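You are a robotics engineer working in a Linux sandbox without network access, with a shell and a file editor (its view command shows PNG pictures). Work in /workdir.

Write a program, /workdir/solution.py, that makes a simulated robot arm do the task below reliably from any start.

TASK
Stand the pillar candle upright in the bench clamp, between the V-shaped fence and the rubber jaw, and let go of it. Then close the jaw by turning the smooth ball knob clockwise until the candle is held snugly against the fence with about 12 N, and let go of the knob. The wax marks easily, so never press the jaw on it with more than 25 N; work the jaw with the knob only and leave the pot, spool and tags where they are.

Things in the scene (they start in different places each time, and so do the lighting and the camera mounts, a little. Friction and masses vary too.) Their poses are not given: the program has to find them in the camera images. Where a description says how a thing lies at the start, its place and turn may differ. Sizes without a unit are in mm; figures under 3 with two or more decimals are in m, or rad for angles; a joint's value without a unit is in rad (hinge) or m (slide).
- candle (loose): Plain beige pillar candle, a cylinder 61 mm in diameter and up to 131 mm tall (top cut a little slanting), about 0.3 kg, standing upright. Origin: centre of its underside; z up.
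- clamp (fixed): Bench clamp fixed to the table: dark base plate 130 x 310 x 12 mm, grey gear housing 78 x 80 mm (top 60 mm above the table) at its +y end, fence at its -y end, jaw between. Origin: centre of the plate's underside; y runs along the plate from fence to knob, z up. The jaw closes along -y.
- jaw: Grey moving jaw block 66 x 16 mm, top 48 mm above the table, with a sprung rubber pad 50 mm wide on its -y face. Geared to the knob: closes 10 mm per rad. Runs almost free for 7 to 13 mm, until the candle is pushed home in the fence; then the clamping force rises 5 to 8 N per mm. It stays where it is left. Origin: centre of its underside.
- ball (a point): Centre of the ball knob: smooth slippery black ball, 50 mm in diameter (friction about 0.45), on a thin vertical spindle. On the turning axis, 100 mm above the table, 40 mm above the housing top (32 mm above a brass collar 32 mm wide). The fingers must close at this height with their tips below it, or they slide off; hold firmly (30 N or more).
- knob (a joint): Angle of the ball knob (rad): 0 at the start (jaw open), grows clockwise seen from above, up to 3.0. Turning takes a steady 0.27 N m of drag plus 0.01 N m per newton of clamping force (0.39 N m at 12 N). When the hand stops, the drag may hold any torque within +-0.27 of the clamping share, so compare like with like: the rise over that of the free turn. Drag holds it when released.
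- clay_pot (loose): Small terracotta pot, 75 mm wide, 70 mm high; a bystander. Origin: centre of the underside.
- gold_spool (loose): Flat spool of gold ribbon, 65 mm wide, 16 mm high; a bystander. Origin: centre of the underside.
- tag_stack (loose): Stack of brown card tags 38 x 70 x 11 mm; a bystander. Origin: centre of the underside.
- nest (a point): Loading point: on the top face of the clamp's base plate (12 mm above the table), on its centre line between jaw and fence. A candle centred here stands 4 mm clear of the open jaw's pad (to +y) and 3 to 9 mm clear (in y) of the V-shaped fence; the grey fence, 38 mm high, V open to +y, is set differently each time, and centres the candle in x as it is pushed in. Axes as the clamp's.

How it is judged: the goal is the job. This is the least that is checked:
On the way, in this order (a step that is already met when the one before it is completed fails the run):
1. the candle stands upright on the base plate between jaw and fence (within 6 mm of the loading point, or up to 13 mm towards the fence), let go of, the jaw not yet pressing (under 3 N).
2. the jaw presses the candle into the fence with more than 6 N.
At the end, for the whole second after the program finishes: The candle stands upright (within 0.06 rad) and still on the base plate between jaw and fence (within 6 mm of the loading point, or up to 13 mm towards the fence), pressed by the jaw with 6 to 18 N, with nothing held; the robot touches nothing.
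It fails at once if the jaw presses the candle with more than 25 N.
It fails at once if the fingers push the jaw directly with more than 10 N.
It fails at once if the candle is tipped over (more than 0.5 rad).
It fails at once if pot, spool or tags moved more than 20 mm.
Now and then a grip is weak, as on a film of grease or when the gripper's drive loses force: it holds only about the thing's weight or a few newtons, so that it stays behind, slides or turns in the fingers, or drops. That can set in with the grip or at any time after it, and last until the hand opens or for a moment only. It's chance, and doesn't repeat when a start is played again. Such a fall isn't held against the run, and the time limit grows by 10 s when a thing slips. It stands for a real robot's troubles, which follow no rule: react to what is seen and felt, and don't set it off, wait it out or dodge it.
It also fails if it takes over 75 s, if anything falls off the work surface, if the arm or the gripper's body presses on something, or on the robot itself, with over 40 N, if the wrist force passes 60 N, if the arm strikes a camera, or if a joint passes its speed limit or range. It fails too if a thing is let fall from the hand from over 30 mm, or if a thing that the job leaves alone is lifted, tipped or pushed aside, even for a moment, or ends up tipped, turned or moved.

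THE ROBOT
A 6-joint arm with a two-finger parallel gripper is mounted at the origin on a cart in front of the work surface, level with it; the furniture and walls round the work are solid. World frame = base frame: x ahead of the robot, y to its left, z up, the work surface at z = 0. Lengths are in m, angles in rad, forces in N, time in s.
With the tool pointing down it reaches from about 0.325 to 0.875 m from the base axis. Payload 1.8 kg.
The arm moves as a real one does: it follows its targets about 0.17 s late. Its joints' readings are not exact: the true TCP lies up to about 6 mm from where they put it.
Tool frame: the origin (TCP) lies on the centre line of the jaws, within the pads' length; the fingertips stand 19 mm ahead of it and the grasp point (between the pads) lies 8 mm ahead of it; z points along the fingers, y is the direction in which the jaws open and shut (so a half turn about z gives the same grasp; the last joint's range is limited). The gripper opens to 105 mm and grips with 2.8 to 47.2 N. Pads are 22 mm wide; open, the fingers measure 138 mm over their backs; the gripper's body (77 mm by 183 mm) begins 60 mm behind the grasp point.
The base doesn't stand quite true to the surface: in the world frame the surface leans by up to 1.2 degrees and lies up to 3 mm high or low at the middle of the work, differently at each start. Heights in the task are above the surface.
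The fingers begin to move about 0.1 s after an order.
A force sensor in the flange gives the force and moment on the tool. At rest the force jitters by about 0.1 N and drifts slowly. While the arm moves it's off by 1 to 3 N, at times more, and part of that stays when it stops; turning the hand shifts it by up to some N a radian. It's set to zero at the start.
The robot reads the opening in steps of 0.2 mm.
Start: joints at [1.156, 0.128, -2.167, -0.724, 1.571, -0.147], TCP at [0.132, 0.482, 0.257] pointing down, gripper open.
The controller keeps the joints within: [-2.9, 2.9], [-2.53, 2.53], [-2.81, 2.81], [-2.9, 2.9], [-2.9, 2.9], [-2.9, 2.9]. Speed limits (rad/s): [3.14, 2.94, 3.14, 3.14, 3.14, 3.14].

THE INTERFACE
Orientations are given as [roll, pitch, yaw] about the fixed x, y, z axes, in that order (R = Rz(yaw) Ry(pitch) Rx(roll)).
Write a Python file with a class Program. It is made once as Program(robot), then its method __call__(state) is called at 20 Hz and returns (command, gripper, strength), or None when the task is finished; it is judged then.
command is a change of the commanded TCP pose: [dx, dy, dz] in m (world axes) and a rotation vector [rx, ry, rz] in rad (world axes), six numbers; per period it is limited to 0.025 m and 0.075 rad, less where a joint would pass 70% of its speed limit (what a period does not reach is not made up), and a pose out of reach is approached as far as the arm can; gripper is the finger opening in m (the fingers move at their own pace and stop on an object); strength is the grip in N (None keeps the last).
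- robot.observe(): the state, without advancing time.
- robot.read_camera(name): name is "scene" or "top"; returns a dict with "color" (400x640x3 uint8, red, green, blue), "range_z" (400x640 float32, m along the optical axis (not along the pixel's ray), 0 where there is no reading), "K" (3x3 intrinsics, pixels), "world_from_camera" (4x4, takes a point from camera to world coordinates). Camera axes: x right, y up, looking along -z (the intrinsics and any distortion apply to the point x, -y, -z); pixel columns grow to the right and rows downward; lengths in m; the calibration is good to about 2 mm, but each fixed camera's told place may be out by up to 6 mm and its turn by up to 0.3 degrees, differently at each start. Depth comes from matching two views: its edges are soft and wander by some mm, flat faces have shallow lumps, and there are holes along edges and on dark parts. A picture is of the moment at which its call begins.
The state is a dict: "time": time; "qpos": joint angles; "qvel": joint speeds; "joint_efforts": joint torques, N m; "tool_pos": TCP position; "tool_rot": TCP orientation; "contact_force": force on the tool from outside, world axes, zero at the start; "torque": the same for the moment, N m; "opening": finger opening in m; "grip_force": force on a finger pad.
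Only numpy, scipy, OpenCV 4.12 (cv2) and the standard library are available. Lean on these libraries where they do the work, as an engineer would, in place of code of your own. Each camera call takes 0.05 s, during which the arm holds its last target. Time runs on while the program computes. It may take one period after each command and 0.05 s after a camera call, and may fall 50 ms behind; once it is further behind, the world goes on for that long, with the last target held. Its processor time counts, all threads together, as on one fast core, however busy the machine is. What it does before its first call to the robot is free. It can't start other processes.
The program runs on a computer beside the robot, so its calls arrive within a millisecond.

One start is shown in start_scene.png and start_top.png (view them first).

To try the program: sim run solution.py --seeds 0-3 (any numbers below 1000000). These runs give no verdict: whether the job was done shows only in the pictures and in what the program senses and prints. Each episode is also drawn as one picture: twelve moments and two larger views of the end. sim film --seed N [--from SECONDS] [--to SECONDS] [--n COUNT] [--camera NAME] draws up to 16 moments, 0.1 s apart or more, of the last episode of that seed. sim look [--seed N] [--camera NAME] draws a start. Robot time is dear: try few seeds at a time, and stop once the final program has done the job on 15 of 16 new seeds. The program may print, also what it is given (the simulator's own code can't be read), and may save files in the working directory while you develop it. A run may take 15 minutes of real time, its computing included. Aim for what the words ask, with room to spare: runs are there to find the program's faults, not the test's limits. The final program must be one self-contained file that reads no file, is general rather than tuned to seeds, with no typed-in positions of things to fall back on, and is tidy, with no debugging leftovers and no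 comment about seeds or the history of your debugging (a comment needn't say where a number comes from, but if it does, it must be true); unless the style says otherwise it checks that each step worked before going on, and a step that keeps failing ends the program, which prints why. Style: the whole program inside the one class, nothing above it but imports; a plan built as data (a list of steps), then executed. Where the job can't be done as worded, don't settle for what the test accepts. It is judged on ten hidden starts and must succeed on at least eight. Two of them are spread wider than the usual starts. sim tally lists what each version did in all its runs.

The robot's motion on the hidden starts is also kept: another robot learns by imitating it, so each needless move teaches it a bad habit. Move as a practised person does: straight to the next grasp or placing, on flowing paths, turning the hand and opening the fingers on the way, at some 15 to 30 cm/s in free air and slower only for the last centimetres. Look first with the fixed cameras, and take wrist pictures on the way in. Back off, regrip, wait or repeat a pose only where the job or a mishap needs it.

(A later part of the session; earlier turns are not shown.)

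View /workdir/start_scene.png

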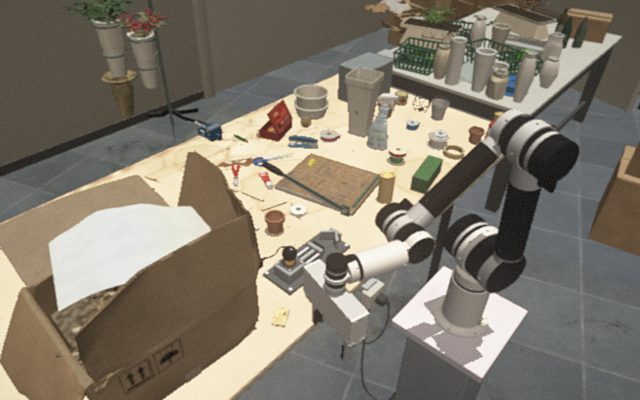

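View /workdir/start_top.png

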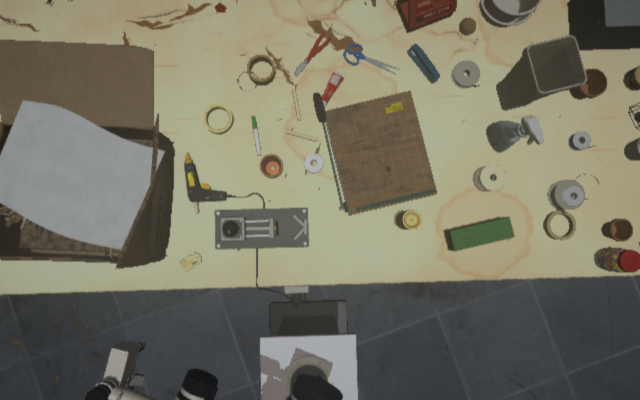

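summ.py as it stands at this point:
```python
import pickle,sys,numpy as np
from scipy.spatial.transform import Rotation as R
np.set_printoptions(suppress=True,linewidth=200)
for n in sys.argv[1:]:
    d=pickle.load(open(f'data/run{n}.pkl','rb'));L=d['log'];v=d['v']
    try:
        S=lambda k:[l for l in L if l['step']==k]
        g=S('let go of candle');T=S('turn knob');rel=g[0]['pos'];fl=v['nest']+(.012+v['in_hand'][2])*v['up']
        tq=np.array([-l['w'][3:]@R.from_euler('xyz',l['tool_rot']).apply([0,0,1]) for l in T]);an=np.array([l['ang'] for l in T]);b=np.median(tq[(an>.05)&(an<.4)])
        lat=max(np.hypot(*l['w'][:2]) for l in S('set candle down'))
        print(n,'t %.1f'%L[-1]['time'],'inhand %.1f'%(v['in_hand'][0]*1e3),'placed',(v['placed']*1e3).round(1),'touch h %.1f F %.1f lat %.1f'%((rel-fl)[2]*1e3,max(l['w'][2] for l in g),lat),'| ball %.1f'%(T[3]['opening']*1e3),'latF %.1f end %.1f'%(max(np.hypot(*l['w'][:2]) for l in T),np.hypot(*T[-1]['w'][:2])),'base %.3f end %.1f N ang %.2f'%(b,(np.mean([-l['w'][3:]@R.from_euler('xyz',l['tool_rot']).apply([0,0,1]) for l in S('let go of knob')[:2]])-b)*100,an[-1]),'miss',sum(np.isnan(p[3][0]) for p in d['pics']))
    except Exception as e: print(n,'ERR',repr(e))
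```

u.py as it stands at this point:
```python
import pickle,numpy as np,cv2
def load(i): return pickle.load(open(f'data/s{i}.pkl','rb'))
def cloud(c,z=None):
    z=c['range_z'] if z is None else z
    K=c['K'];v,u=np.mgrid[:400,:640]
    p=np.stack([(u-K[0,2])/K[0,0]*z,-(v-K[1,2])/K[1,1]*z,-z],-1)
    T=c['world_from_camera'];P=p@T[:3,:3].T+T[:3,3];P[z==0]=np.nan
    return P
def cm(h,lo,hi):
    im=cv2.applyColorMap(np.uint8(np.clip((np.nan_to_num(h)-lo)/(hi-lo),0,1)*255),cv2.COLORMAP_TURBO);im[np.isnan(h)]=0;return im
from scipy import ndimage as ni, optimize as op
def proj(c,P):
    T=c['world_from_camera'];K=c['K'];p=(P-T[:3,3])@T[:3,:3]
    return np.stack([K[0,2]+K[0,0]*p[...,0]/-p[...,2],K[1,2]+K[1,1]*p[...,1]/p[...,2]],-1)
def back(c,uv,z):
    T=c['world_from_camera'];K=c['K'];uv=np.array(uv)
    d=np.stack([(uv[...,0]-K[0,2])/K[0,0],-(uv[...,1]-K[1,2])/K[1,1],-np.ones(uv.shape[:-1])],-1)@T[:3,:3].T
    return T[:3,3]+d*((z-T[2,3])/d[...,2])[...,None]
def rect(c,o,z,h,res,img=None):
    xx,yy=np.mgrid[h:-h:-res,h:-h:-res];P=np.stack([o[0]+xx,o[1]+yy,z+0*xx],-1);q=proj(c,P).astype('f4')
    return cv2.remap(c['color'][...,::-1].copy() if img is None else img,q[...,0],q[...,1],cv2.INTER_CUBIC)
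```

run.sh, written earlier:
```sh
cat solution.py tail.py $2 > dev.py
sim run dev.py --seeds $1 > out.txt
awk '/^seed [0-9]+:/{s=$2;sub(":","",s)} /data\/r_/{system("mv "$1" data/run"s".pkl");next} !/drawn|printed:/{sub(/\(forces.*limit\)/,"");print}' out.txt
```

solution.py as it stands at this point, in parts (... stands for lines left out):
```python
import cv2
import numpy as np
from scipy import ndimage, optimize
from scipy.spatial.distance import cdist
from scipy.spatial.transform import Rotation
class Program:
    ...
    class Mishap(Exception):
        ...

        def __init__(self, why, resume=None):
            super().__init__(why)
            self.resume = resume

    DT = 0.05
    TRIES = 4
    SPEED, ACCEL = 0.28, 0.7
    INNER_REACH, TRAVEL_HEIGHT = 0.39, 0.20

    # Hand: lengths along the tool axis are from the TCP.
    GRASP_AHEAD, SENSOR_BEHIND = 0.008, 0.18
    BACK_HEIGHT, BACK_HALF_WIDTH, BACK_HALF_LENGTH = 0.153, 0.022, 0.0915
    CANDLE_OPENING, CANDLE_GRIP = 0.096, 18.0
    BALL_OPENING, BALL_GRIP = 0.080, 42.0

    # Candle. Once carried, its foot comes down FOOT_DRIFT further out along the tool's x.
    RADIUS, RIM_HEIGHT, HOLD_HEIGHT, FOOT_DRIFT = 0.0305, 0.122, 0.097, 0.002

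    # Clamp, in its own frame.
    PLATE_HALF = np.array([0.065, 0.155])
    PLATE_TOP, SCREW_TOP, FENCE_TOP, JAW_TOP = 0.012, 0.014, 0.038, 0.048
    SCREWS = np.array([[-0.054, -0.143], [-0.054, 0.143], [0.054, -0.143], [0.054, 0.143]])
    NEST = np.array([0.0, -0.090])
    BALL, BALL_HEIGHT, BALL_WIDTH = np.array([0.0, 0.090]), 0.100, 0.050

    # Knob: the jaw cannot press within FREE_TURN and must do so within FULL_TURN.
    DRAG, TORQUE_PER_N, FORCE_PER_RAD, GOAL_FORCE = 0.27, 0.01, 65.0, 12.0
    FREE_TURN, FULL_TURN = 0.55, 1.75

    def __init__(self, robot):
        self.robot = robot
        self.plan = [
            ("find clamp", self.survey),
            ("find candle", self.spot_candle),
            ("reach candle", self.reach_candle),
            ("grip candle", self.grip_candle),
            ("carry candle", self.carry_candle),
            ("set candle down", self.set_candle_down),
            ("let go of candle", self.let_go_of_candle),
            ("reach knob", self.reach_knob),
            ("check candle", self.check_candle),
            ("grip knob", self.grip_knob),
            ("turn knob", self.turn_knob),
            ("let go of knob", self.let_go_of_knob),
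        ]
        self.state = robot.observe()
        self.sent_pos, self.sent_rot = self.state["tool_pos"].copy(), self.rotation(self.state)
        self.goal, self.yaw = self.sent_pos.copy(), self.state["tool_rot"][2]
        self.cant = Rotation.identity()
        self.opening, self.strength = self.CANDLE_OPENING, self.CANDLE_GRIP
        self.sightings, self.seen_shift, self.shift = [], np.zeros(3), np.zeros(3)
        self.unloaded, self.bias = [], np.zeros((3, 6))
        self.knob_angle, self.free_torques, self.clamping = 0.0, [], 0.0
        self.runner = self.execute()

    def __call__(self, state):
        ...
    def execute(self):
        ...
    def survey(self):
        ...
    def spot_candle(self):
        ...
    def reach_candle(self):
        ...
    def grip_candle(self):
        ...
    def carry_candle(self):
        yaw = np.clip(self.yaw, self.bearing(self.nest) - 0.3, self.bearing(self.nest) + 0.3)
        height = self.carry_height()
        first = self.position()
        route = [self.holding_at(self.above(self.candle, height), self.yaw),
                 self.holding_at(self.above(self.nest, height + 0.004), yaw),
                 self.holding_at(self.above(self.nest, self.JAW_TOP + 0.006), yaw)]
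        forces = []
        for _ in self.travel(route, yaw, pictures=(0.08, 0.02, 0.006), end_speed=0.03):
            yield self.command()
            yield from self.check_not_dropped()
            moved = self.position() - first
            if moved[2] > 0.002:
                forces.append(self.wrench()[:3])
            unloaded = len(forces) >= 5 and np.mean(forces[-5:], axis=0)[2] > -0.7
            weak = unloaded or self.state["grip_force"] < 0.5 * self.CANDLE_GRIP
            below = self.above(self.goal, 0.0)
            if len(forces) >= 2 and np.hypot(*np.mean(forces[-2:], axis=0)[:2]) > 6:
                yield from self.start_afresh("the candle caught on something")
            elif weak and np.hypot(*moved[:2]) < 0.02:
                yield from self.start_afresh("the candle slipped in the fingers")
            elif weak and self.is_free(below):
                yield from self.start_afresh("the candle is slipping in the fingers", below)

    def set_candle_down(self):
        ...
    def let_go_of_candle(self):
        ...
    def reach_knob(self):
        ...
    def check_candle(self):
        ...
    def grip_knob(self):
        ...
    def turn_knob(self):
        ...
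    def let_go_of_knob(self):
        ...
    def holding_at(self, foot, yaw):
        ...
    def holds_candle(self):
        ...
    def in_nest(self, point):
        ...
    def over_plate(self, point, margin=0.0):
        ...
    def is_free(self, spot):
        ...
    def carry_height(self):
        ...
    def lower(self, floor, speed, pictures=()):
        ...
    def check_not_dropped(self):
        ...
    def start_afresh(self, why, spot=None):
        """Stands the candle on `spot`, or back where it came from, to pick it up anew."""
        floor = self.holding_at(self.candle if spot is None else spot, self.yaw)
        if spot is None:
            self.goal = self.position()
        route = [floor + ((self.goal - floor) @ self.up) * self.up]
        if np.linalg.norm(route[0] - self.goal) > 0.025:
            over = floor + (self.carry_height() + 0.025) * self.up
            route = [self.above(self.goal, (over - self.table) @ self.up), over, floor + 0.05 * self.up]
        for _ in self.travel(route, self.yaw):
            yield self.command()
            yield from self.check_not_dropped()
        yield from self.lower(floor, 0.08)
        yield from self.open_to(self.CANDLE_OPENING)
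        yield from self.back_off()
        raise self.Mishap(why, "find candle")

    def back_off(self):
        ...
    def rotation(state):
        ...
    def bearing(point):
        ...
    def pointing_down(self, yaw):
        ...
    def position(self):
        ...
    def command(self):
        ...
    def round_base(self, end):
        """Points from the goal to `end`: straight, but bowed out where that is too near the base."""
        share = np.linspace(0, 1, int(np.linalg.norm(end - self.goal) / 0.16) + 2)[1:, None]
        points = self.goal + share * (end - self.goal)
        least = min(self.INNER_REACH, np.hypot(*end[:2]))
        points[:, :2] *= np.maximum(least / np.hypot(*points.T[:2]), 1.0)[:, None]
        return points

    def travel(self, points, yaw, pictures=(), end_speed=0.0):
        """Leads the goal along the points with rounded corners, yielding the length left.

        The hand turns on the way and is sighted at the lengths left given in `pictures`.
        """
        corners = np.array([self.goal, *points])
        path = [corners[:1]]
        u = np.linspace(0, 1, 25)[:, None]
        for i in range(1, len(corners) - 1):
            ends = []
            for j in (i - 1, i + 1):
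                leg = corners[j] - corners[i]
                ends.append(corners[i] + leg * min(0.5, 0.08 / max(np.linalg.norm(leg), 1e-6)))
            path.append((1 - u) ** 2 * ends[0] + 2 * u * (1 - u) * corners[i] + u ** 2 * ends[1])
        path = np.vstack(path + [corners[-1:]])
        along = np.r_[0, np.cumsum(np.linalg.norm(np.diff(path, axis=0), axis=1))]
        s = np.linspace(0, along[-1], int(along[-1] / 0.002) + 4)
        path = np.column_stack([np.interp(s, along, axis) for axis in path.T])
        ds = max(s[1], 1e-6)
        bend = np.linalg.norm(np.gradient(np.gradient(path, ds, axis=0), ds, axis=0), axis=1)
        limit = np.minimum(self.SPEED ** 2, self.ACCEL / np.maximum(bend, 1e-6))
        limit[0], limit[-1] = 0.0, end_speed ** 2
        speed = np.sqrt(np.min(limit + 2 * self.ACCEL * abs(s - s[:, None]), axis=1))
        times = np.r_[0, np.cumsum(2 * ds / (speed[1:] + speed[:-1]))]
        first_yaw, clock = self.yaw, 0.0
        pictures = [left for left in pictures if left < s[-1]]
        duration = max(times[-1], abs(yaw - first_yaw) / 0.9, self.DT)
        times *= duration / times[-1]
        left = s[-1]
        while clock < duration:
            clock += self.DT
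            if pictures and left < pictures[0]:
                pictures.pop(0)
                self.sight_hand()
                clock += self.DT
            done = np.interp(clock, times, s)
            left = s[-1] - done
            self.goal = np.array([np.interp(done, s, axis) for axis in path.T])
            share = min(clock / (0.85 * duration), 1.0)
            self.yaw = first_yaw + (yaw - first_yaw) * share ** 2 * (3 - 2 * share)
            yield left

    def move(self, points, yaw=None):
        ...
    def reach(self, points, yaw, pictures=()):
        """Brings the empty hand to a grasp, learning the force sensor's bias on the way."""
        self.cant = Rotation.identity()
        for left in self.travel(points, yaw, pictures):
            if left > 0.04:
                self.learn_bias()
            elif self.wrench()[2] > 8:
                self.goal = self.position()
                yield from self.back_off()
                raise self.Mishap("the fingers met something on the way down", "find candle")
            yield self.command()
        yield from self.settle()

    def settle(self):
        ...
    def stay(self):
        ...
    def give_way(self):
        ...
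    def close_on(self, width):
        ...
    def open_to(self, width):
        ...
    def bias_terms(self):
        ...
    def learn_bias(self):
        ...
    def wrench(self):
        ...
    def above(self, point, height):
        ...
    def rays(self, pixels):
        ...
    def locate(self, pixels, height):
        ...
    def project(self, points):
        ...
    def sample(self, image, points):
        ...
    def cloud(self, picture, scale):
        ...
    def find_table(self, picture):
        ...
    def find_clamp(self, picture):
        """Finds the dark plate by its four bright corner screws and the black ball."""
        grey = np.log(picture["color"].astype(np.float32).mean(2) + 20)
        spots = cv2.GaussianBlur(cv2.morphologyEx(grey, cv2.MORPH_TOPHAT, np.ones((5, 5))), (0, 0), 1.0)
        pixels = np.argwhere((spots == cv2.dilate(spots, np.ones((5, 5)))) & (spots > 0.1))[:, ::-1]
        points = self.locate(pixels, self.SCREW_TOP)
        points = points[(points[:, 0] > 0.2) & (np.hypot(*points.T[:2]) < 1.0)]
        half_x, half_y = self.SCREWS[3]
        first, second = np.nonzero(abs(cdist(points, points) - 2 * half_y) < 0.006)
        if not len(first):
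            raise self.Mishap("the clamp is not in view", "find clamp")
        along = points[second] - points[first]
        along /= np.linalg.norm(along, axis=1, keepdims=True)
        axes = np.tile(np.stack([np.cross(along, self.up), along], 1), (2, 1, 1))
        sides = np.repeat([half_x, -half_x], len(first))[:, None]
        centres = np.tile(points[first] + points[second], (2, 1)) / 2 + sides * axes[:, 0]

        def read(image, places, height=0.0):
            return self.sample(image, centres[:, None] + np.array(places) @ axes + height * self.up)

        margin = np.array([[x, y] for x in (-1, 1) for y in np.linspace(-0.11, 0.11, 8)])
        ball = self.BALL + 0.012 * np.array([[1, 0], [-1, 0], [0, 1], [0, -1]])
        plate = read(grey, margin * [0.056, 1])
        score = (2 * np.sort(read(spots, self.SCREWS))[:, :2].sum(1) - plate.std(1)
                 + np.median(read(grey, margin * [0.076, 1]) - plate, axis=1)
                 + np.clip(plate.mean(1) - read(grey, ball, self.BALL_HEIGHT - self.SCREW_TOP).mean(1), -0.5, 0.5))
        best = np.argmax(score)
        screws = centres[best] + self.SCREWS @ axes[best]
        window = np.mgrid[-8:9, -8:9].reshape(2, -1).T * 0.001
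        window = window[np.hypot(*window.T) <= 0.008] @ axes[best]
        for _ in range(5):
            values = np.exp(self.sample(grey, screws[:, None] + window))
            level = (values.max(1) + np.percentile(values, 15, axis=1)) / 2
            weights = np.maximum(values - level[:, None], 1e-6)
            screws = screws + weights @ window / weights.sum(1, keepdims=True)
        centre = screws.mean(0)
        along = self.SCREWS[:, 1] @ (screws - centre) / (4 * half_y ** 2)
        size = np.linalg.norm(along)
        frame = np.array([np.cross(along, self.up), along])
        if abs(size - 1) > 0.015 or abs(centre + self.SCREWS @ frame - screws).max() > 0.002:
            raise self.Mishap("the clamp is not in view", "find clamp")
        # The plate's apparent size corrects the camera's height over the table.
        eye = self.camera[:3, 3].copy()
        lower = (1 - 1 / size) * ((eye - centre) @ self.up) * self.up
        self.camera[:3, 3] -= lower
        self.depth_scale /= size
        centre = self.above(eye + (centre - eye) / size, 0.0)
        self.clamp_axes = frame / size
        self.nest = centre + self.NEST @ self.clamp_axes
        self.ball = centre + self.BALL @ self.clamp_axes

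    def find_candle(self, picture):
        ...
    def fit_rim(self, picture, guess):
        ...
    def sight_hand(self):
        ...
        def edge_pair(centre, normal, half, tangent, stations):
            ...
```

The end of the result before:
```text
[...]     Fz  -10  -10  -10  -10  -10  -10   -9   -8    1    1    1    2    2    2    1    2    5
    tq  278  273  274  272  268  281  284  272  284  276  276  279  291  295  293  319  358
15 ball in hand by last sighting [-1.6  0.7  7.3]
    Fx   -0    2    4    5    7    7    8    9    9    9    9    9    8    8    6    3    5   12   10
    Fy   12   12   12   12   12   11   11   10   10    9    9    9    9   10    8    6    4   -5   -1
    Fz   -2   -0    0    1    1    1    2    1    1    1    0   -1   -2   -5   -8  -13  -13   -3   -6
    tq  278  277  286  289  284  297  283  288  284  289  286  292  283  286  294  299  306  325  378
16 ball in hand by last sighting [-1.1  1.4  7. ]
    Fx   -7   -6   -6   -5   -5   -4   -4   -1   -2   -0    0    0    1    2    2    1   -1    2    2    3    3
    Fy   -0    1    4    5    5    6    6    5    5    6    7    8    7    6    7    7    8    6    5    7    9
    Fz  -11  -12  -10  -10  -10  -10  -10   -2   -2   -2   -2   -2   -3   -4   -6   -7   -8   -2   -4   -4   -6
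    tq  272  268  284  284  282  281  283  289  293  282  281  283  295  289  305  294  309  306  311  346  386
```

```bash
cd /workdir; cat > edit.py <<'E'
s=open('solution.py').read()
def rep(a,b):
    global s
    assert s.count(a)==1,a
    s=s.replace(a,b)
rep("[0.0, -0.090]","[0.0, -0.0905]")
rep('''    INNER_REACH, TRAVEL_HEIGHT = 0.39, 0.20
''','''    INNER_REACH, TRAVEL_HEIGHT = 0.39, 0.20
    OVERREACH = 0.0012  # coming down, the hand stops this much too far from the base
''')
rep('''        for left in self.travel(points, yaw, pictures):
            if left > 0.04:''','''        bearing = self.bearing(points[-1])
        end = points[-1] - self.OVERREACH * np.array([np.cos(bearing), np.sin(bearing), 0.0])
        for left in self.travel([*points[:-1], end], yaw, pictures):
            if left > 0.04:''')
open('solution.py','w').write(s)
E
python3 edit.py
cat > t_a.py <<'E'
B2=Program
class Program(B2):
    # weak drive mid-carry; greasy knob (normal grip reading) early and during the rise
    fired=None
    def __call__(s,st):
        if s.fired is None: s.fired=set();s.weak=None
        if s.weak=='grease' and st['grip_force']>1: st=dict(st,grip_force=s.strength)
        out=super().__call__(st)
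        if out is None: return None
        def fire(k,c,kind):
            if c and k not in s.fired: s.fired.add(k);s.weak=kind;print('inject',k,st['time'])
        fire('carry',s.cur=='carry candle' and np.hypot(*(s.position()-s.candle)[:2])>.05,'drive')
        fire('knob1',s.cur=='turn knob' and s.knob_angle>.3,'grease')
        fire('knob2',s.cur=='turn knob' and s.clamping>6,'grease')
        if out[1]>0: s.weak=None
        return out[0],out[1],(3.5 if s.weak else out[2])
E
cat > t_b.py <<'E'
B2=Program
class Program(B2):
    # candle stays behind; then a placing error of 5 mm; 
    k=0
    def grip_candle(s):
        yield from super().grip_candle(); s.k+=1
        if s.k==2: s.in_hand[0]-=.006; print('inject offset')
    def __call__(s,st):
        out=super().__call__(st)
        if out is None: return None
        if s.k==1 and s.cur=='carry candle' and out[1]==0:
            up=s.position()[2]-s.candle[2]
            if up<.142:
                return out[0],.0625,out[2]
        return out
    def wrench(s): return super().wrench()
B3=Program
class Program(B3):
    def __call__(s,st):
        if s.k==1 and st['opening']>.055 and s.opening==0: st=dict(st,grip_force=18.)
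        return super().__call__(st)
E
cat > t_c.py <<'E'
B2=Program
class Program(B2):
    # candle slides down and out of the fingers in mid-carry, grip reading normal
    t0=None
    def __call__(s,st):
        act=s.t0 is not None and st['time']<s.t0+.35
        if act: st=dict(st,grip_force=18.)
        out=super().__call__(st)
        if out is None: return None
        if s.t0 is None and s.cur=='carry candle' and np.hypot(*(s.position()-s.candle)[:2])>.06: s.t0=st['time'];print('inject drop',s.t0)
        return (out[0],.0625,out[2]) if act and out[1]==0 else out
E
bash run.sh 17 t_a.py; bash run.sh 18 t_b.py; bash run.sh 19 t_c.py; grep picture out.txt; python3 summ.py 17 18 19; cp $(ls -t pics/film*|head -1) pics/a.png
```

View /workdir/pics/a.png

```text
seed 17: ran (25.35 s)
  peaks : {'wrist_N': 16.63, 'joint_speed': 0.25}
    inject carry 5.7
    9.5 s, carry candle: the candle is slipping in the fingers
    inject knob1 18.45
    18.9 s, turn knob: the fingers slip on the ball
    inject knob2 21.55
    21.9 s, turn knob: the fingers slip on the ball
    Done: the candle is clamped with about 12.0 N.
1 run
seed 18: ran (32.05 s)
  peaks : {'wrist_N': 10.36, 'joint_speed': 0.35}
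    6.6 s, carry candle: the candle slipped out of the fingers
    inject offset
    18.4 s, check candle: the candle is not seen at the loading point
    Done: the candle is clamped with about 12.0 N.
1 run
seed 19: ran (9.15 s)
  peaks : {'wrist_N': 4.11, 'joint_speed': 0.24}
    inject drop 5.45
    7.5 s, carry candle: the candle slipped out of the fingers
    7.5 s, find candle: no standing candle is in view
    7.5 s, find candle: no standing candle is in view
    7.5 s, find candle: no standing candle is in view
    7.5 s, find candle: no standing candle is in view
    Giving up at 'find candle': no standing candle is in view.
1 run
seed 19 drawn, picture: /workdir/pics/film_39_19.png
17 t 23.9 inhand 1.6 placed [0. 1.] touch h 0.5 F 9.5 lat 0.7 | ball 49.0 latF 9.9 end 9.1 base 0.267 end 12.9 N ang 1.24 miss 0
18 t 30.6 inhand 0.8 placed [-0.   0.5] touch h -1.2 F 9.4 lat 1.2 | ball 49.0 latF 10.3 end 8.1 base 0.269 end 11.9 N ang 1.26 miss 0
19 ERR IndexError('list index out of range')
```

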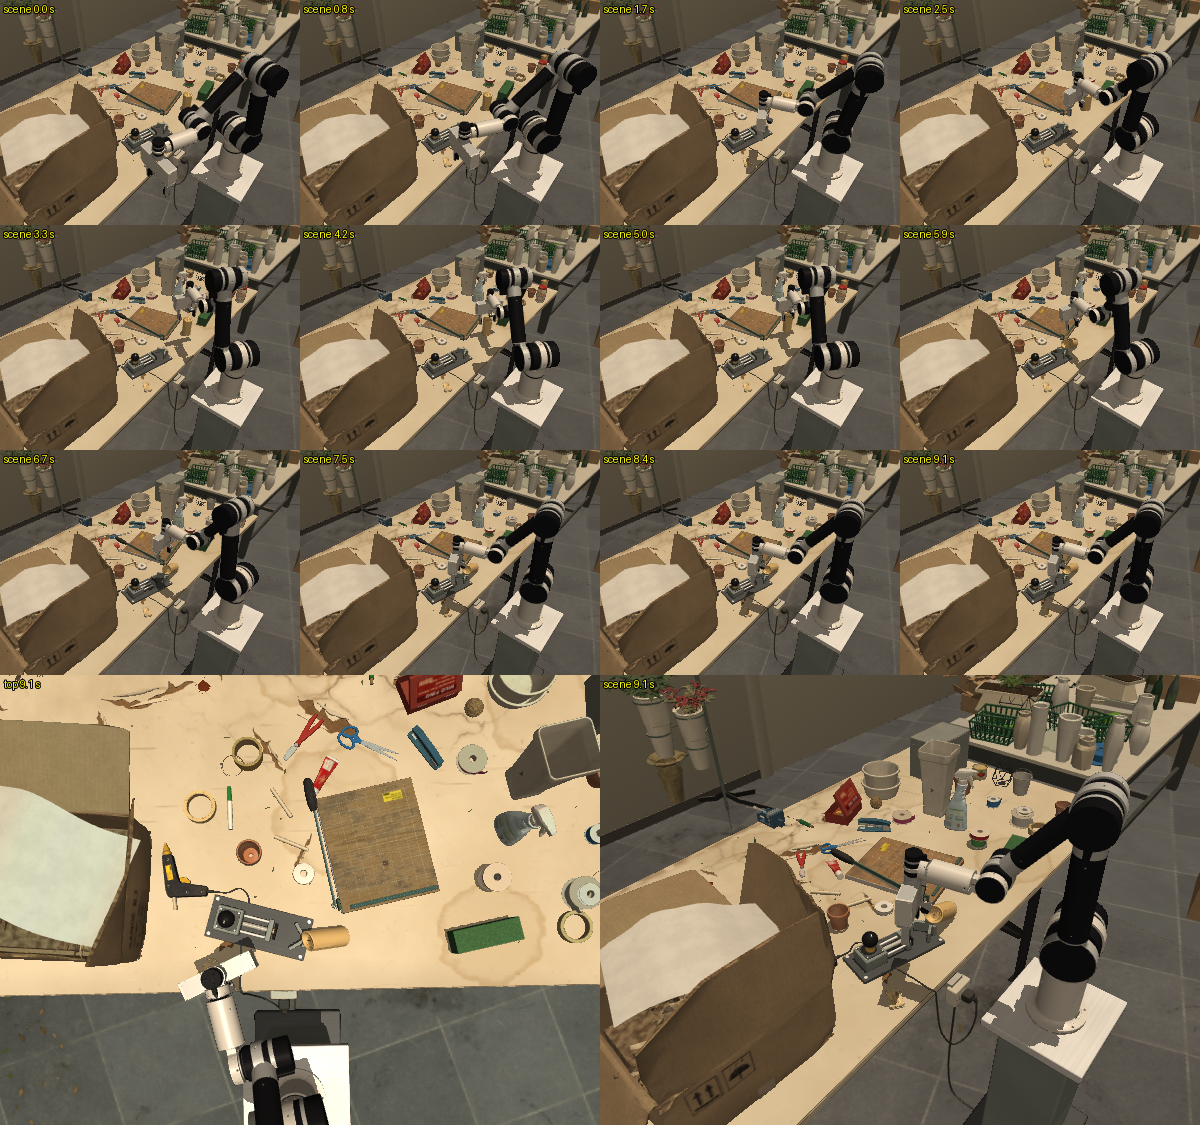

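```bash
cd /workdir; cat > edit.py <<'E'
s=open('solution.py').read()
def rep(a,b):
    global s
    assert s.count(a)==1,a
    s=s.replace(a,b)
rep("SPEED, ACCEL = 0.28, 0.7","SPEED, CARRY_SPEED, ACCEL = 0.28, 0.21, 0.7")
rep("pictures=(), end_speed=0.0):","pictures=(), top_speed=SPEED, end_speed=0.0):")
rep("np.minimum(self.SPEED ** 2,","np.minimum(top_speed ** 2,")
rep("pictures=(0.08, 0.02, 0.006), end_speed=0.03)","(0.08, 0.02, 0.006), self.CARRY_SPEED, end_speed=0.03)")
rep("for _ in self.travel(route, self.yaw):","for _ in self.travel(route, self.yaw, top_speed=self.CARRY_SPEED):")
a=s.index("        centre = screws.mean(0)");b=s.index("        # The plate's apparent")
s=s[:a]+'''        fit, agree = cv2.estimateAffinePartial2D(1000 * self.SCREWS, 1000 * (screws - centres[best]) @ axes[best].T,
                                                 ransacReprojThreshold=2.0)
        size = 0.0 if fit is None else np.hypot(*fit[:, 0])
        if abs(size - 1) > 0.015 or agree.sum() < 3:
            raise self.Mishap("the clamp is not in view", "find clamp")
        frame, centre = fit[:, :2].T @ axes[best], centres[best] + fit[:, 2] @ axes[best] / 1000
'''+s[b:]
open('solution.py','w').write(s)
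E
python3 edit.py; python3 - <<'E'
from u import *
from solution import Program
class Rb:
    def read_camera(s,n): return s.c
    def observe(s): return s.st
for i in range(8):
    d=load(i);r=Rb();r.c=d['top'][0];r.st=d['st'];p=Program(r);list(p.survey());list(p.spot_candle());print(p.nest.round(4),p.ball.round(4),p.candle.round(4),round(p.carry_height(),3))
E
cat solution.py; awk 'length>120' solution.py
```

```text
[ 0.4701 -0.0669 -0.0006] [0.5225 0.1058 0.0015] [ 0.5044 -0.3821 -0.0042] 0.07
[ 5.397e-01  2.710e-02 -2.000e-04] [0.5084 0.2049 0.0007] [ 0.4873 -0.3843 -0.0006] 0.07
[ 0.4993 -0.0154  0.0005] [0.5447 0.1593 0.0034] [ 0.3683 -0.2701 -0.004 ] 0.07
[ 4.772e-01 -6.010e-02  2.000e-04] [0.4786 0.1203 0.0008] [ 0.3747 -0.2899 -0.0027] 0.07
[ 5.009e-01 -1.910e-02  2.000e-04] [ 0.548   0.1552 -0.0009] [ 0.3747 -0.2941  0.0025] 0.07
[ 0.4615 -0.0393  0.    ] [0.4904 0.1388 0.0033] [ 0.4817 -0.3975 -0.0066] 0.07
[ 5.069e-01 -3.280e-02 -1.000e-04] [0.5268 0.1466 0.    ] [ 4.164e-01 -3.438e-01  4.000e-04] 0.07
[0.4435 0.0581 0.0011] [0.4767 0.2354 0.0048] [ 0.5079 -0.3727 -0.006 ] 0.07
import cv2
import numpy as np
from scipy import ndimage, optimize
from scipy.spatial.distance import cdist
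from scipy.spatial.transform import Rotation


class Program:
    """Stands the candle in the clamp, then tightens the knob by feel.

    Places are kept as the top camera sees them. The same camera sees the back of the
    gripper on the way in, which gives the shift from those places to the arm's readings.
    """

    class Mishap(Exception):
        """A step went wrong; `resume` names the step to go on from, None ends the job."""

        def __init__(self, why, resume=None):
            super().__init__(why)
            self.resume = resume

    DT = 0.05
    TRIES = 4
    SPEED, CARRY_SPEED, ACCEL = 0.28, 0.21, 0.7
    INNER_REACH, TRAVEL_HEIGHT = 0.39, 0.20
    OVERREACH = 0.0012  # coming down, the hand stops this much too far from the base

    # Hand: lengths along the tool axis are from the TCP.
    GRASP_AHEAD, SENSOR_BEHIND = 0.008, 0.18
    BACK_HEIGHT, BACK_HALF_WIDTH, BACK_HALF_LENGTH = 0.153, 0.022, 0.0915
    CANDLE_OPENING, CANDLE_GRIP = 0.096, 18.0
    BALL_OPENING, BALL_GRIP = 0.080, 42.0

    # Candle. Once carried, its foot comes down FOOT_DRIFT further out along the tool's x.
    RADIUS, RIM_HEIGHT, HOLD_HEIGHT, FOOT_DRIFT = 0.0305, 0.122, 0.097, 0.002

    # Clamp, in its own frame.
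    PLATE_HALF = np.array([0.065, 0.155])
    PLATE_TOP, SCREW_TOP, FENCE_TOP, JAW_TOP = 0.012, 0.014, 0.038, 0.048
    SCREWS = np.array([[-0.054, -0.143], [-0.054, 0.143], [0.054, -0.143], [0.054, 0.143]])
    NEST = np.array([0.0, -0.0905])
    BALL, BALL_HEIGHT, BALL_WIDTH = np.array([0.0, 0.090]), 0.100, 0.050

    # Knob: the jaw cannot press within FREE_TURN and must do so within FULL_TURN.
    DRAG, TORQUE_PER_N, FORCE_PER_RAD, GOAL_FORCE = 0.27, 0.01, 65.0, 12.0
    FREE_TURN, FULL_TURN = 0.55, 1.75

    def __init__(self, robot):
        self.robot = robot
        self.plan = [
            ("find clamp", self.survey),
            ("find candle", self.spot_candle),
            ("reach candle", self.reach_candle),
            ("grip candle", self.grip_candle),
            ("carry candle", self.carry_candle),
            ("set candle down", self.set_candle_down),
            ("let go of candle", self.let_go_of_candle),
            ("reach knob", self.reach_knob),
            ("check candle", self.check_candle),
            ("grip knob", self.grip_knob),
            ("turn knob", self.turn_knob),
            ("let go of knob", self.let_go_of_knob),
        ]
        self.state = robot.observe()
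        self.sent_pos, self.sent_rot = self.state["tool_pos"].copy(), self.rotation(self.state)
        self.goal, self.yaw = self.sent_pos.copy(), self.state["tool_rot"][2]
        self.cant = Rotation.identity()
        self.opening, self.strength = self.CANDLE_OPENING, self.CANDLE_GRIP
        self.sightings, self.seen_shift, self.shift = [], np.zeros(3), np.zeros(3)
        self.unloaded, self.bias = [], np.zeros((3, 6))
        self.knob_angle, self.free_torques, self.clamping = 0.0, [], 0.0
        self.runner = self.execute()

    def __call__(self, state):
        self.state = state
        return next(self.runner, None)

    def execute(self):
        """Runs the plan. A step yields commands and may return or raise where to go on."""
        names = [name for name, _ in self.plan]
        failures = dict.fromkeys(names, 0)
        index = 0
        while index < len(self.plan):
            name, step = self.plan[index]
            try:
                resume = yield from step()
            except self.Mishap as mishap:
                failures[name] += 1
                resume = mishap.resume
                print(f"{self.state['time']:.1f} s, {name}: {mishap}")
                if resume is None or failures[name] >= self.TRIES:
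                    print(f"Giving up at '{name}': {mishap}.")
                    return
            index = names.index(resume) if resume else index + 1
        print(f"Done: the candle is clamped with about {self.clamping:.1f} N.")

    # ------------------------------------------------------------------ steps

    def survey(self):
        picture = self.robot.read_camera("top")
        self.camera, self.K = picture["world_from_camera"].copy(), picture["K"]
        self.find_table(picture)
        self.find_clamp(picture)
        yield from ()

    def spot_candle(self):
        self.find_candle(self.robot.read_camera("top"))
        yield from ()
        return "reach knob" if self.in_nest(self.candle) else None

    def reach_candle(self):
        over = self.above(self.candle, self.TRAVEL_HEIGHT)
        self.opening = self.CANDLE_OPENING
        hold = self.candle + (self.HOLD_HEIGHT + self.GRASP_AHEAD) * self.up
        yield from self.reach([*self.round_base(over), hold], self.bearing(over), (0.25, 0.11))

    def grip_candle(self):
        self.opening, self.strength = 0.0, self.CANDLE_GRIP
        yield self.command()
        self.sight_hand()
        self.sight_hand()
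        if not (yield from self.close_on(2 * self.RADIUS)):
            between_fingers = abs(self.state["opening"] - 2 * self.RADIUS) < 0.005
            yield from self.open_to(self.CANDLE_OPENING)
            if between_fingers:
                raise self.Mishap("the grip is weak", "grip candle")
            yield from self.back_off()
            raise self.Mishap("the fingers missed the candle", "find candle")
        # The fingers centre the candle along their own axis only.
        self.in_hand = self.rotation(self.state).inv().apply(self.candle - self.position()) * [1, 0, 1]
        self.in_hand[0] += self.FOOT_DRIFT

    def carry_candle(self):
        yaw = np.clip(self.yaw, self.bearing(self.nest) - 0.3, self.bearing(self.nest) + 0.3)
        height = self.carry_height()
        first = self.position()
        route = [self.holding_at(self.above(self.candle, height), self.yaw),
                 self.holding_at(self.above(self.nest, height + 0.004), yaw),
                 self.holding_at(self.above(self.nest, self.JAW_TOP + 0.006), yaw)]
        forces = []
        for _ in self.travel(route, yaw, (0.08, 0.02, 0.006), self.CARRY_SPEED, end_speed=0.03):
            yield self.command()
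            yield from self.check_not_dropped()
            moved = self.position() - first
            if moved[2] > 0.002:
                forces.append(self.wrench()[:3])
            unloaded = len(forces) >= 5 and np.mean(forces[-5:], axis=0)[2] > -0.7
            weak = unloaded or self.state["grip_force"] < 0.5 * self.CANDLE_GRIP
            below = self.above(self.goal, 0.0)
            if len(forces) >= 2 and np.hypot(*np.mean(forces[-2:], axis=0)[:2]) > 6:
                yield from self.start_afresh("the candle caught on something")
            elif weak and np.hypot(*moved[:2]) < 0.02:
                yield from self.start_afresh("the candle slipped in the fingers")
            elif weak and self.is_free(below):
                yield from self.start_afresh("the candle is slipping in the fingers", below)

    def set_candle_down(self):
        """Lowers the candle by feel, edging away from the fence or jaw if it lands on them."""
        floor = self.holding_at(self.above(self.nest, self.PLATE_TOP), self.yaw)
        for speed, pictures in ((0.035, (0.046, 0.038)), (0.018, ()), (0.018, ())):
            height = yield from self.lower(floor, speed, pictures)
            if height < self.FENCE_TOP - self.PLATE_TOP - 0.006:
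                return
            felt = [self.wrench()]
            for _ in range(2):
                yield self.command()
                felt.append(self.wrench())
            force, moment = np.split(max(felt, key=lambda wrench: wrench[2]), 2)
            lever = -(self.SENSOR_BEHIND + self.in_hand[2]) * self.up
            contact = np.cross(self.up, moment - np.cross(lever, force))
            aside = -0.003 * contact / np.linalg.norm(contact)
            floor = floor + aside
            yield from self.move([floor + (height + 0.012) * self.up])
            yield from self.settle()
        yield from self.start_afresh("the candle does not go down between jaw and fence")

    def let_go_of_candle(self):
        yield from self.open_to(self.CANDLE_OPENING)

    def reach_knob(self):
        hold = self.above(self.ball, self.BALL_HEIGHT + self.GRASP_AHEAD - 0.003)
        route = [self.above(self.ball, self.TRAVEL_HEIGHT - 0.02), hold]
        if self.goal[2] < self.TRAVEL_HEIGHT - 0.03:
            route.insert(0, self.above(self.goal, self.TRAVEL_HEIGHT))
        yield from self.reach(route, self.bearing(hold) + 0.3, (0.09, 0.035))

    def check_candle(self):
        """With the hand at the knob the top camera sees the candle again."""
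        seen, rim = self.fit_rim(self.sight_hand(), self.above(self.nest, self.PLATE_TOP + self.RIM_HEIGHT))
        if not (seen and self.in_nest(rim)):
            yield from self.back_off()
            raise self.Mishap("the candle is not seen at the loading point", "find candle")

    def grip_knob(self):
        self.opening, self.strength = 0.0, self.BALL_GRIP
        if not (yield from self.close_on(self.BALL_WIDTH)):
            yield from self.open_to(self.BALL_OPENING)
            raise self.Mishap("no firm grip on the ball", "grip knob")

    def turn_knob(self):
        """Turns until the torque has risen over that of the free turn by the goal force's share."""
        first_yaw = last_yaw = self.state["tool_rot"][2]
        torques, speed = [], 0.0
        while True:
            yaw = self.state["tool_rot"][2]
            torques.append(-self.wrench()[3:] @ self.rotation(self.state).apply([0, 0, 1]))
            least = 0.75 * self.DRAG + self.TORQUE_PER_N * max(self.clamping - 3, 0)
            under_way = first_yaw - yaw > 0.025
            if torques[-1] > least:
                self.knob_angle += last_yaw - yaw
                if under_way and self.knob_angle < self.FREE_TURN:
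                    self.free_torques.append(torques[-1])
            last_yaw = yaw
            if under_way and max(torques[-3:]) < least:
                self.stay()
                yield from self.open_to(self.BALL_OPENING)
                raise self.Mishap("the fingers slip on the ball", "grip knob")
            if under_way and self.knob_angle >= self.FREE_TURN and min(torques[-3:]) > least:
                self.clamping = (np.mean(torques[-3:]) - np.median(self.free_torques)) / self.TORQUE_PER_N
                # The hand lags its goal and the mean lags the hand: that much is still to come.
                to_come = self.FORCE_PER_RAD * (yaw - self.yaw + speed * self.DT)
                if self.clamping > self.GOAL_FORCE / 2 and self.clamping + to_come > self.GOAL_FORCE:
                    break
            if self.knob_angle > self.FULL_TURN:
                yield from self.let_go_of_knob()
                raise self.Mishap("the knob turns on without the jaw pressing")
            speed = min(speed + 0.15, 0.42 if self.clamping < 3.5 else 0.13)
            self.yaw -= speed * self.DT
            self.give_way()
            yield self.command()
        self.clamping += to_come
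        for _ in range(5):
            yield self.command()

    def let_go_of_knob(self):
        self.goal = self.position()
        yield from self.open_to(self.BALL_OPENING)
        yield from self.move([self.goal + 0.06 * self.up])
        yield from self.settle()

    # ------------------------------------------------------ handling the candle

    def holding_at(self, foot, yaw):
        """Where the TCP is when the held candle's foot is at `foot`."""
        return foot - self.pointing_down(yaw).apply(self.in_hand)

    def holds_candle(self):
        return self.state["opening"] > 2 * self.RADIUS - 0.008

    def in_nest(self, point):
        x, y = self.clamp_axes @ (point - self.nest)
        return abs(x) < 0.005 and -0.010 < y < 0.004

    def over_plate(self, point, margin=0.0):
        return (abs(self.clamp_axes @ (point - self.nest) + self.NEST) < self.PLATE_HALF + margin).all()

    def is_free(self, spot):
        """Whether the candle can stand on the bare table at `spot`."""
        room = self.RADIUS + 0.02
        others = self.relief[np.hypot(*(self.relief - self.candle)[:, :2].T) > 0.065]
        return not self.over_plate(spot, room) and np.hypot(*(others - spot)[:, :2].T).min() > room

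    def carry_height(self):
        """A height for the candle's foot that clears the jaw and whatever lies on the way."""
        way = (self.nest - self.candle)[:2]
        places = self.relief[:, :2] - self.candle[:2]
        nearest = np.clip(places @ way / (way @ way), 0, 1)[:, None] * way
        under = (np.hypot(*(places - nearest).T) < self.RADIUS + 0.015) & (np.hypot(*places.T) > 0.065)
        return np.max((self.relief[under] - self.table) @ self.up, initial=self.JAW_TOP) + 0.022

    def lower(self, floor, speed, pictures=()):
        """Lowers the candle towards `floor` until it is borne; returns the height left."""
        pictures = list(pictures)
        while True:
            yield from self.check_not_dropped()
            height = (self.position() - floor) @ self.up
            if self.wrench()[2] > 0.3 or height < -0.010:
                self.goal = self.goal + ((self.position() - self.goal) @ self.up) * self.up
                return height
            step = np.clip(5 * (self.goal - floor) @ self.up, 0.012, speed) * self.DT
            if pictures and height < pictures[0]:
                pictures.pop(0)
                self.sight_hand()
                step *= 2
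            self.goal = self.goal - step * self.up
            yield self.command()

    def check_not_dropped(self):
        if not self.holds_candle():
            self.opening = self.CANDLE_OPENING
            yield from self.back_off()
            raise self.Mishap("the candle slipped out of the fingers", "find candle")

    def start_afresh(self, why, spot=None):
        """Stands the candle on `spot`, or back where it came from, to pick it up anew."""
        floor = self.holding_at(self.candle if spot is None else spot, self.yaw)
        if spot is None:
            self.goal = self.position()
        route = [floor + ((self.goal - floor) @ self.up) * self.up]
        if np.linalg.norm(route[0] - self.goal) > 0.025:
< truncated lines 309-376 >
...] + 2 * u * (1 - u) * corners[i] + u ** 2 * ends[1])
        path = np.vstack(path + [corners[-1:]])
        along = np.r_[0, np.cumsum(np.linalg.norm(np.diff(path, axis=0), axis=1))]
        s = np.linspace(0, along[-1], int(along[-1] / 0.002) + 4)
        path = np.column_stack([np.interp(s, along, axis) for axis in path.T])
        ds = max(s[1], 1e-6)
        bend = np.linalg.norm(np.gradient(np.gradient(path, ds, axis=0), ds, axis=0), axis=1)
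        limit = np.minimum(top_speed ** 2, self.ACCEL / np.maximum(bend, 1e-6))
        limit[0], limit[-1] = 0.0, end_speed ** 2
        speed = np.sqrt(np.min(limit + 2 * self.ACCEL * abs(s - s[:, None]), axis=1))
        times = np.r_[0, np.cumsum(2 * ds / (speed[1:] + speed[:-1]))]
        first_yaw, clock = self.yaw, 0.0
        pictures = [left for left in pictures if left < s[-1]]
        duration = max(times[-1], abs(yaw - first_yaw) / 0.9, self.DT)
        times *= duration / times[-1]
        left = s[-1]
        while clock < duration:
            clock += self.DT
            if pictures and left < pictures[0]:
                pictures.pop(0)
                self.sight_hand()
                clock += self.DT
            done = np.interp(clock, times, s)
            left = s[-1] - done
            self.goal = np.array([np.interp(done, s, axis) for axis in path.T])
            share = min(clock / (0.85 * duration), 1.0)
            self.yaw = first_yaw + (yaw - first_yaw) * share ** 2 * (3 - 2 * share)
            yield left

    def move(self, points, yaw=None):
        for _ in self.travel(points, self.yaw if yaw is None else yaw):
            yield self.command()

    def reach(self, points, yaw, pictures=()):
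        """Brings the empty hand to a grasp, learning the force sensor's bias on the way."""
        self.cant = Rotation.identity()
        bearing = self.bearing(points[-1])
        end = points[-1] - self.OVERREACH * np.array([np.cos(bearing), np.sin(bearing), 0.0])
        for left in self.travel([*points[:-1], end], yaw, pictures):
            if left > 0.04:
                self.learn_bias()
            elif self.wrench()[2] > 8:
                self.goal = self.position()
                yield from self.back_off()
                raise self.Mishap("the fingers met something on the way down", "find candle")
            yield self.command()
        yield from self.settle()

    def settle(self):
        """Lets the lagging arm come near the goal."""
        for _ in range(12):
            turned = abs(self.yaw - self.state["tool_rot"][2]) < 0.02
            if turned and np.linalg.norm(self.goal - self.position()) < 0.008:
                return
            yield self.command()

    def stay(self):
        """Takes the pose the hand has as the goal, so that it does not strain at what it holds."""
        self.goal, self.yaw, self.seen_shift = self.position(), self.state["tool_rot"][2], self.shift.copy()
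        self.cant = self.cant * self.pointing_down(self.yaw).inv() * self.rotation(self.state)

    def give_way(self):
        """Yields slowly to a large force; joint friction makes quicker yielding swing."""
        force = self.wrench()[:3]
        self.goal = self.goal + np.clip(2e-5 * (force - np.clip(force, -6, 6)), -0.0003, 0.0003)

    def close_on(self, width):
        """Waits for the closing fingers; returns whether they hold something this wide firmly."""
        for _ in range(16):
            yield self.command()
            if abs(self.state["opening"] - width) < 0.005 and self.state["grip_force"] > 0.8 * self.strength:
                self.stay()
                return True
        return False

    def open_to(self, width):
        held, self.opening = self.state["opening"], width
        for _ in range(20):
            yield self.command()
            if self.state["opening"] > min(held + 0.012, width - 0.002):
                return
        raise self.Mishap("the fingers do not open")

    # ------------------------------------------------------------------ force

    def bias_terms(self):
        yaw = self.state["tool_rot"][2]
        return np.array([1.0, np.cos(yaw), np.sin(yaw)])

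    def learn_bias(self):
        """Fits how the empty hand's force and moment readings vary with its yaw."""
        self.unloaded.append(np.r_[self.bias_terms(), self.state["contact_force"], self.state["torque"]])
        samples = np.array(self.unloaded)
        self.bias = np.linalg.lstsq(samples[:, :3], samples[:, 3:], rcond=1e-3)[0]

    def wrench(self):
        return np.r_[self.state["contact_force"], self.state["torque"]] - self.bias_terms() @ self.bias

    # ----------------------------------------------------------------- vision

    def above(self, point, height):
        """The point at `height` over the table, on the table's normal through `point`."""
        return point + (height - (point - self.table) @ self.up) * self.up

    def rays(self, pixels):
        """World directions, of unit depth, through (column, row) pixels."""
        xy = (pixels - self.K[:2, 2]) / np.diag(self.K)[:2]
        return np.stack([xy[..., 0], -xy[..., 1], -np.ones(xy.shape[:-1])], -1) @ self.camera[:3, :3].T

    def locate(self, pixels, height):
        """Where the rays through the pixels are at `height` over the table."""
        rays, eye = self.rays(pixels), self.camera[:3, 3]
        return eye + rays * ((height - (eye - self.table) @ self.up) / (rays @ self.up))[..., None]

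    def project(self, points):
        local = (points - self.camera[:3, 3]) @ self.camera[:3, :3]
        return self.K[:2, 2] + np.diag(self.K)[:2] * local[..., :2] * [-1, 1] / local[..., 2:]

    def sample(self, image, points):
        """The image's values at a two-dimensional array of world points."""
        return cv2.remap(image, self.project(points).astype(np.float32), None, cv2.INTER_CUBIC,
                         borderMode=cv2.BORDER_REPLICATE)

    def cloud(self, picture, scale):
        depth = picture["range_z"]
        pixels = np.dstack(np.meshgrid(np.arange(depth.shape[1]), np.arange(depth.shape[0])))
        return self.camera[:3, 3] + self.rays(pixels) * (scale * np.where(depth > 0, depth, np.nan))[..., None]

    def find_table(self, picture):
        """Fits the table's lean within reach, and the depth scale that puts it at z = 0."""
        points = self.cloud(picture, 1.0)[::3, ::3].reshape(-1, 3)
        points = points[(points[:, 0] > 0.25) & (np.hypot(*points.T[:2]) < 0.95) & (abs(points[:, 2]) < 0.06)]
        if len(points) < 500:
            raise self.Mishap("the table is not in view", "find clamp")
        terms = np.c_[points[:, :2], np.ones(len(points))]
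        plane = np.array([0, 0, np.median(points[:, 2])])
        for band in (0.025, 0.015, 0.01, 0.008, 0.008, 0.008):
            flat = abs(terms @ plane - points[:, 2]) < band
            plane = np.linalg.lstsq(terms[flat], points[flat, 2], rcond=None)[0]
        self.up = np.r_[-plane[:2], 1.0] / np.linalg.norm(np.r_[plane[:2], 1.0])
        self.table = np.r_[self.camera[:2, 3], 0.0]
        self.depth_scale = self.camera[2, 3] / (self.camera[2, 3] - plane @ np.r_[self.table[:2], 1.0])

    def find_clamp(self, picture):
        """Finds the dark plate by its four bright corner screws and the black ball."""
        grey = np.log(picture["color"].astype(np.float32).mean(2) + 20)
        spots = cv2.GaussianBlur(cv2.morphologyEx(grey, cv2.MORPH_TOPHAT, np.ones((5, 5))), (0, 0), 1.0)
        pixels = np.argwhere((spots == cv2.dilate(spots, np.ones((5, 5)))) & (spots > 0.1))[:, ::-1]
        points = self.locate(pixels, self.SCREW_TOP)
        points = points[(points[:, 0] > 0.2) & (np.hypot(*points.T[:2]) < 1.0)]
        half_x, half_y = self.SCREWS[3]
        first, second = np.nonzero(abs(cdist(points, points) - 2 * half_y) < 0.006)
        if not len(first):
            raise self.Mishap("the clamp is not in view", "find clamp")
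        along = points[second] - points[first]
        along /= np.linalg.norm(along, axis=1, keepdims=True)
        axes = np.tile(np.stack([np.cross(along, self.up), along], 1), (2, 1, 1))
        sides = np.repeat([half_x, -half_x], len(first))[:, None]
        centres = np.tile(points[first] + points[second], (2, 1)) / 2 + sides * axes[:, 0]

        def read(image, places, height=0.0):
            return self.sample(image, centres[:, None] + np.array(places) @ axes + height * self.up)

        margin = np.array([[x, y] for x in (-1, 1) for y in np.linspace(-0.11, 0.11, 8)])
        ball = self.BALL + 0.012 * np.array([[1, 0], [-1, 0], [0, 1], [0, -1]])
        plate = read(grey, margin * [0.056, 1])
        score = (2 * np.sort(read(spots, self.SCREWS))[:, :2].sum(1) - plate.std(1)
                 + np.median(read(grey, margin * [0.076, 1]) - plate, axis=1)
                 + np.clip(plate.mean(1) - read(grey, ball, self.BALL_HEIGHT - self.SCREW_TOP).mean(1), -0.5, 0.5))
        best = np.argmax(score)
        screws = centres[best] + self.SCREWS @ axes[best]
        window = np.mgrid[-8:9, -8:9].reshape(2, -1).T * 0.001
        window = window[np.hypot(*window.T) <= 0.008] @ axes[best]
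        for _ in range(5):
            values = np.exp(self.sample(grey, screws[:, None] + window))
            level = (values.max(1) + np.percentile(values, 15, axis=1)) / 2
            weights = np.maximum(values - level[:, None], 1e-6)
            screws = screws + weights @ window / weights.sum(1, keepdims=True)
        fit, agree = cv2.estimateAffinePartial2D(1000 * self.SCREWS, 1000 * (screws - centres[best]) @ axes[best].T,
                                                 ransacReprojThreshold=2.0)
        size = 0.0 if fit is None else np.hypot(*fit[:, 0])
        if abs(size - 1) > 0.015 or agree.sum() < 3:
            raise self.Mishap("the clamp is not in view", "find clamp")
        frame, centre = fit[:, :2].T @ axes[best], centres[best] + fit[:, 2] @ axes[best] / 1000
        # The plate's apparent size corrects the camera's height over the table.
        eye = self.camera[:3, 3].copy()
        lower = (1 - 1 / size) * ((eye - centre) @ self.up) * self.up
        self.camera[:3, 3] -= lower
        self.depth_scale /= size
        centre = self.above(eye + (centre - eye) / size, 0.0)
        self.clamp_axes = frame / size
        self.nest = centre + self.NEST @ self.clamp_axes
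        self.ball = centre + self.BALL @ self.clamp_axes

    def find_candle(self, picture):
        """Finds the candle's foot from a free-standing top of its height with a round, yellowish rim."""
        points = self.cloud(picture, self.depth_scale)
        heights = (points - self.table) @ self.up
        smooth = cv2.medianBlur(np.nan_to_num(heights).astype(np.float32), 5)
        self.relief = (points + (smooth - heights)[..., None] * self.up)[(smooth > 0.014) & (heights > 0)]
        labels, _ = ndimage.label(smooth > 0.095)
        for label, box in enumerate(ndimage.find_objects(labels), 1):
            blob = (labels[box] == label) & (heights[box] > 0.095)
            if not 100 < blob.sum() < 600 or abs(np.median(heights[box][blob]) - self.RIM_HEIGHT) > 0.025:
                continue
            guess = points[box][blob].mean(0)
            if guess[0] < 0.2 or np.hypot(*guess[:2]) > 0.88:
                continue
            ground = self.PLATE_TOP if self.over_plate(guess) else 0.0
            seen, rim = self.fit_rim(picture, self.above(guess, ground + self.RIM_HEIGHT))
            if seen:
                self.candle = self.above(rim, ground)
                return
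        raise self.Mishap("no standing candle is in view", "find candle")

    def fit_rim(self, picture, guess):
        """Fits the candle's rim near `guess`: (whether it is there, its centre)."""
        yellow = picture["color"].astype(np.float32) @ np.float32([0.5, 0.5, -0.9])
        level = np.array([[1, 0, -self.up[0]], [0, 1, -self.up[1]]])
        angles = np.linspace(0, 2 * np.pi, 48, endpoint=False)
        spokes = np.c_[np.cos(angles), np.sin(angles)]
        centres = guess + np.mgrid[-14:15:2, -14:15:2].reshape(2, -1).T * 0.001 @ level
        inner, outer = (self.sample(yellow, centres[:, None] + (self.RADIUS + side) * spokes @ level)
                        for side in (-0.003, 0.003))
        centre = centres[np.argmax(np.clip(inner - outer, -15, 15).sum(1))]
        radii = self.RADIUS + np.arange(-0.006, 0.006, 0.00025)
        profiles = self.sample(yellow, centre + radii[:, None, None] * spokes @ level)
        fall = -ndimage.gaussian_filter1d(profiles, 4, axis=0, order=1)
        edge = radii[fall.argmax(0), None] * spokes
        fit = optimize.least_squares(lambda c: 1000 * (np.hypot(*(edge - c[:2]).T) - c[2]),
                                     [0, 0, self.RADIUS], loss="cauchy", f_scale=0.8)
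        seen = (abs(fit.fun) < 1.8) & (fall.max(0) > 0.3)
        return seen.mean() > 0.65 and abs(fit.x[2] - self.RADIUS) < 0.003, centre + fit.x[:2] @ level

    def sight_hand(self):
        """Finds the edges of the gripper's back in a new top picture and updates the shift."""
        state = self.robot.observe()
        picture = self.robot.read_camera("top")
        colour = picture["color"].astype(np.float32)
        across, along, down = self.rotation(state).as_matrix().T
        back = state["tool_pos"] + self.seen_shift - self.BACK_HEIGHT * down
        agreed = len(self.sightings) > 1 and np.linalg.norm(self.sightings[-1][1] - self.sightings[-2][1]) < 0.003
        span = 0.008 if agreed else 0.020
        offsets = np.arange(-span, span, 0.00025)

        def edge_pair(centre, normal, half, tangent, stations):
            edges = []
            for side in (-half, half):
                strip = centre + (offsets + side)[:, None, None] * normal + stations[:, None] * tangent
                slope = ndimage.gaussian_filter1d(self.sample(colour, strip), 4, axis=0, order=1, mode="nearest")
                edges.append(np.sqrt(np.linalg.norm(slope, axis=2)).mean(1))
            both = edges[0] * edges[1]
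            near = abs(offsets - offsets[both.argmax()]) < 0.0025
            middle = np.mean([offsets[near][edge[near].argmax()] for edge in edges])
            return middle * normal, both.max() > 0.5 and abs(middle) < span - 0.002

        wings = np.linspace(0.055, 0.08, 12)
        sideways, sides_seen = edge_pair(back, across, self.BACK_HALF_WIDTH, along, np.r_[wings, -wings])
        lengthways, ends_seen = edge_pair(back + sideways, along, self.BACK_HALF_LENGTH, across,
                                          np.linspace(-0.016, 0.016, 16))
        if sides_seen and ends_seen:
            self.sightings.append((state["tool_pos"], self.seen_shift + (sideways + lengthways) * [1, 1, 0]))
            places, shifts = np.array(self.sightings).transpose(1, 0, 2)
            nearness = np.exp(-(np.linalg.norm(places - state["tool_pos"], axis=1) / 0.05) ** 2)
            self.seen_shift = np.average(shifts, axis=0, weights=nearness)
        return picture
```

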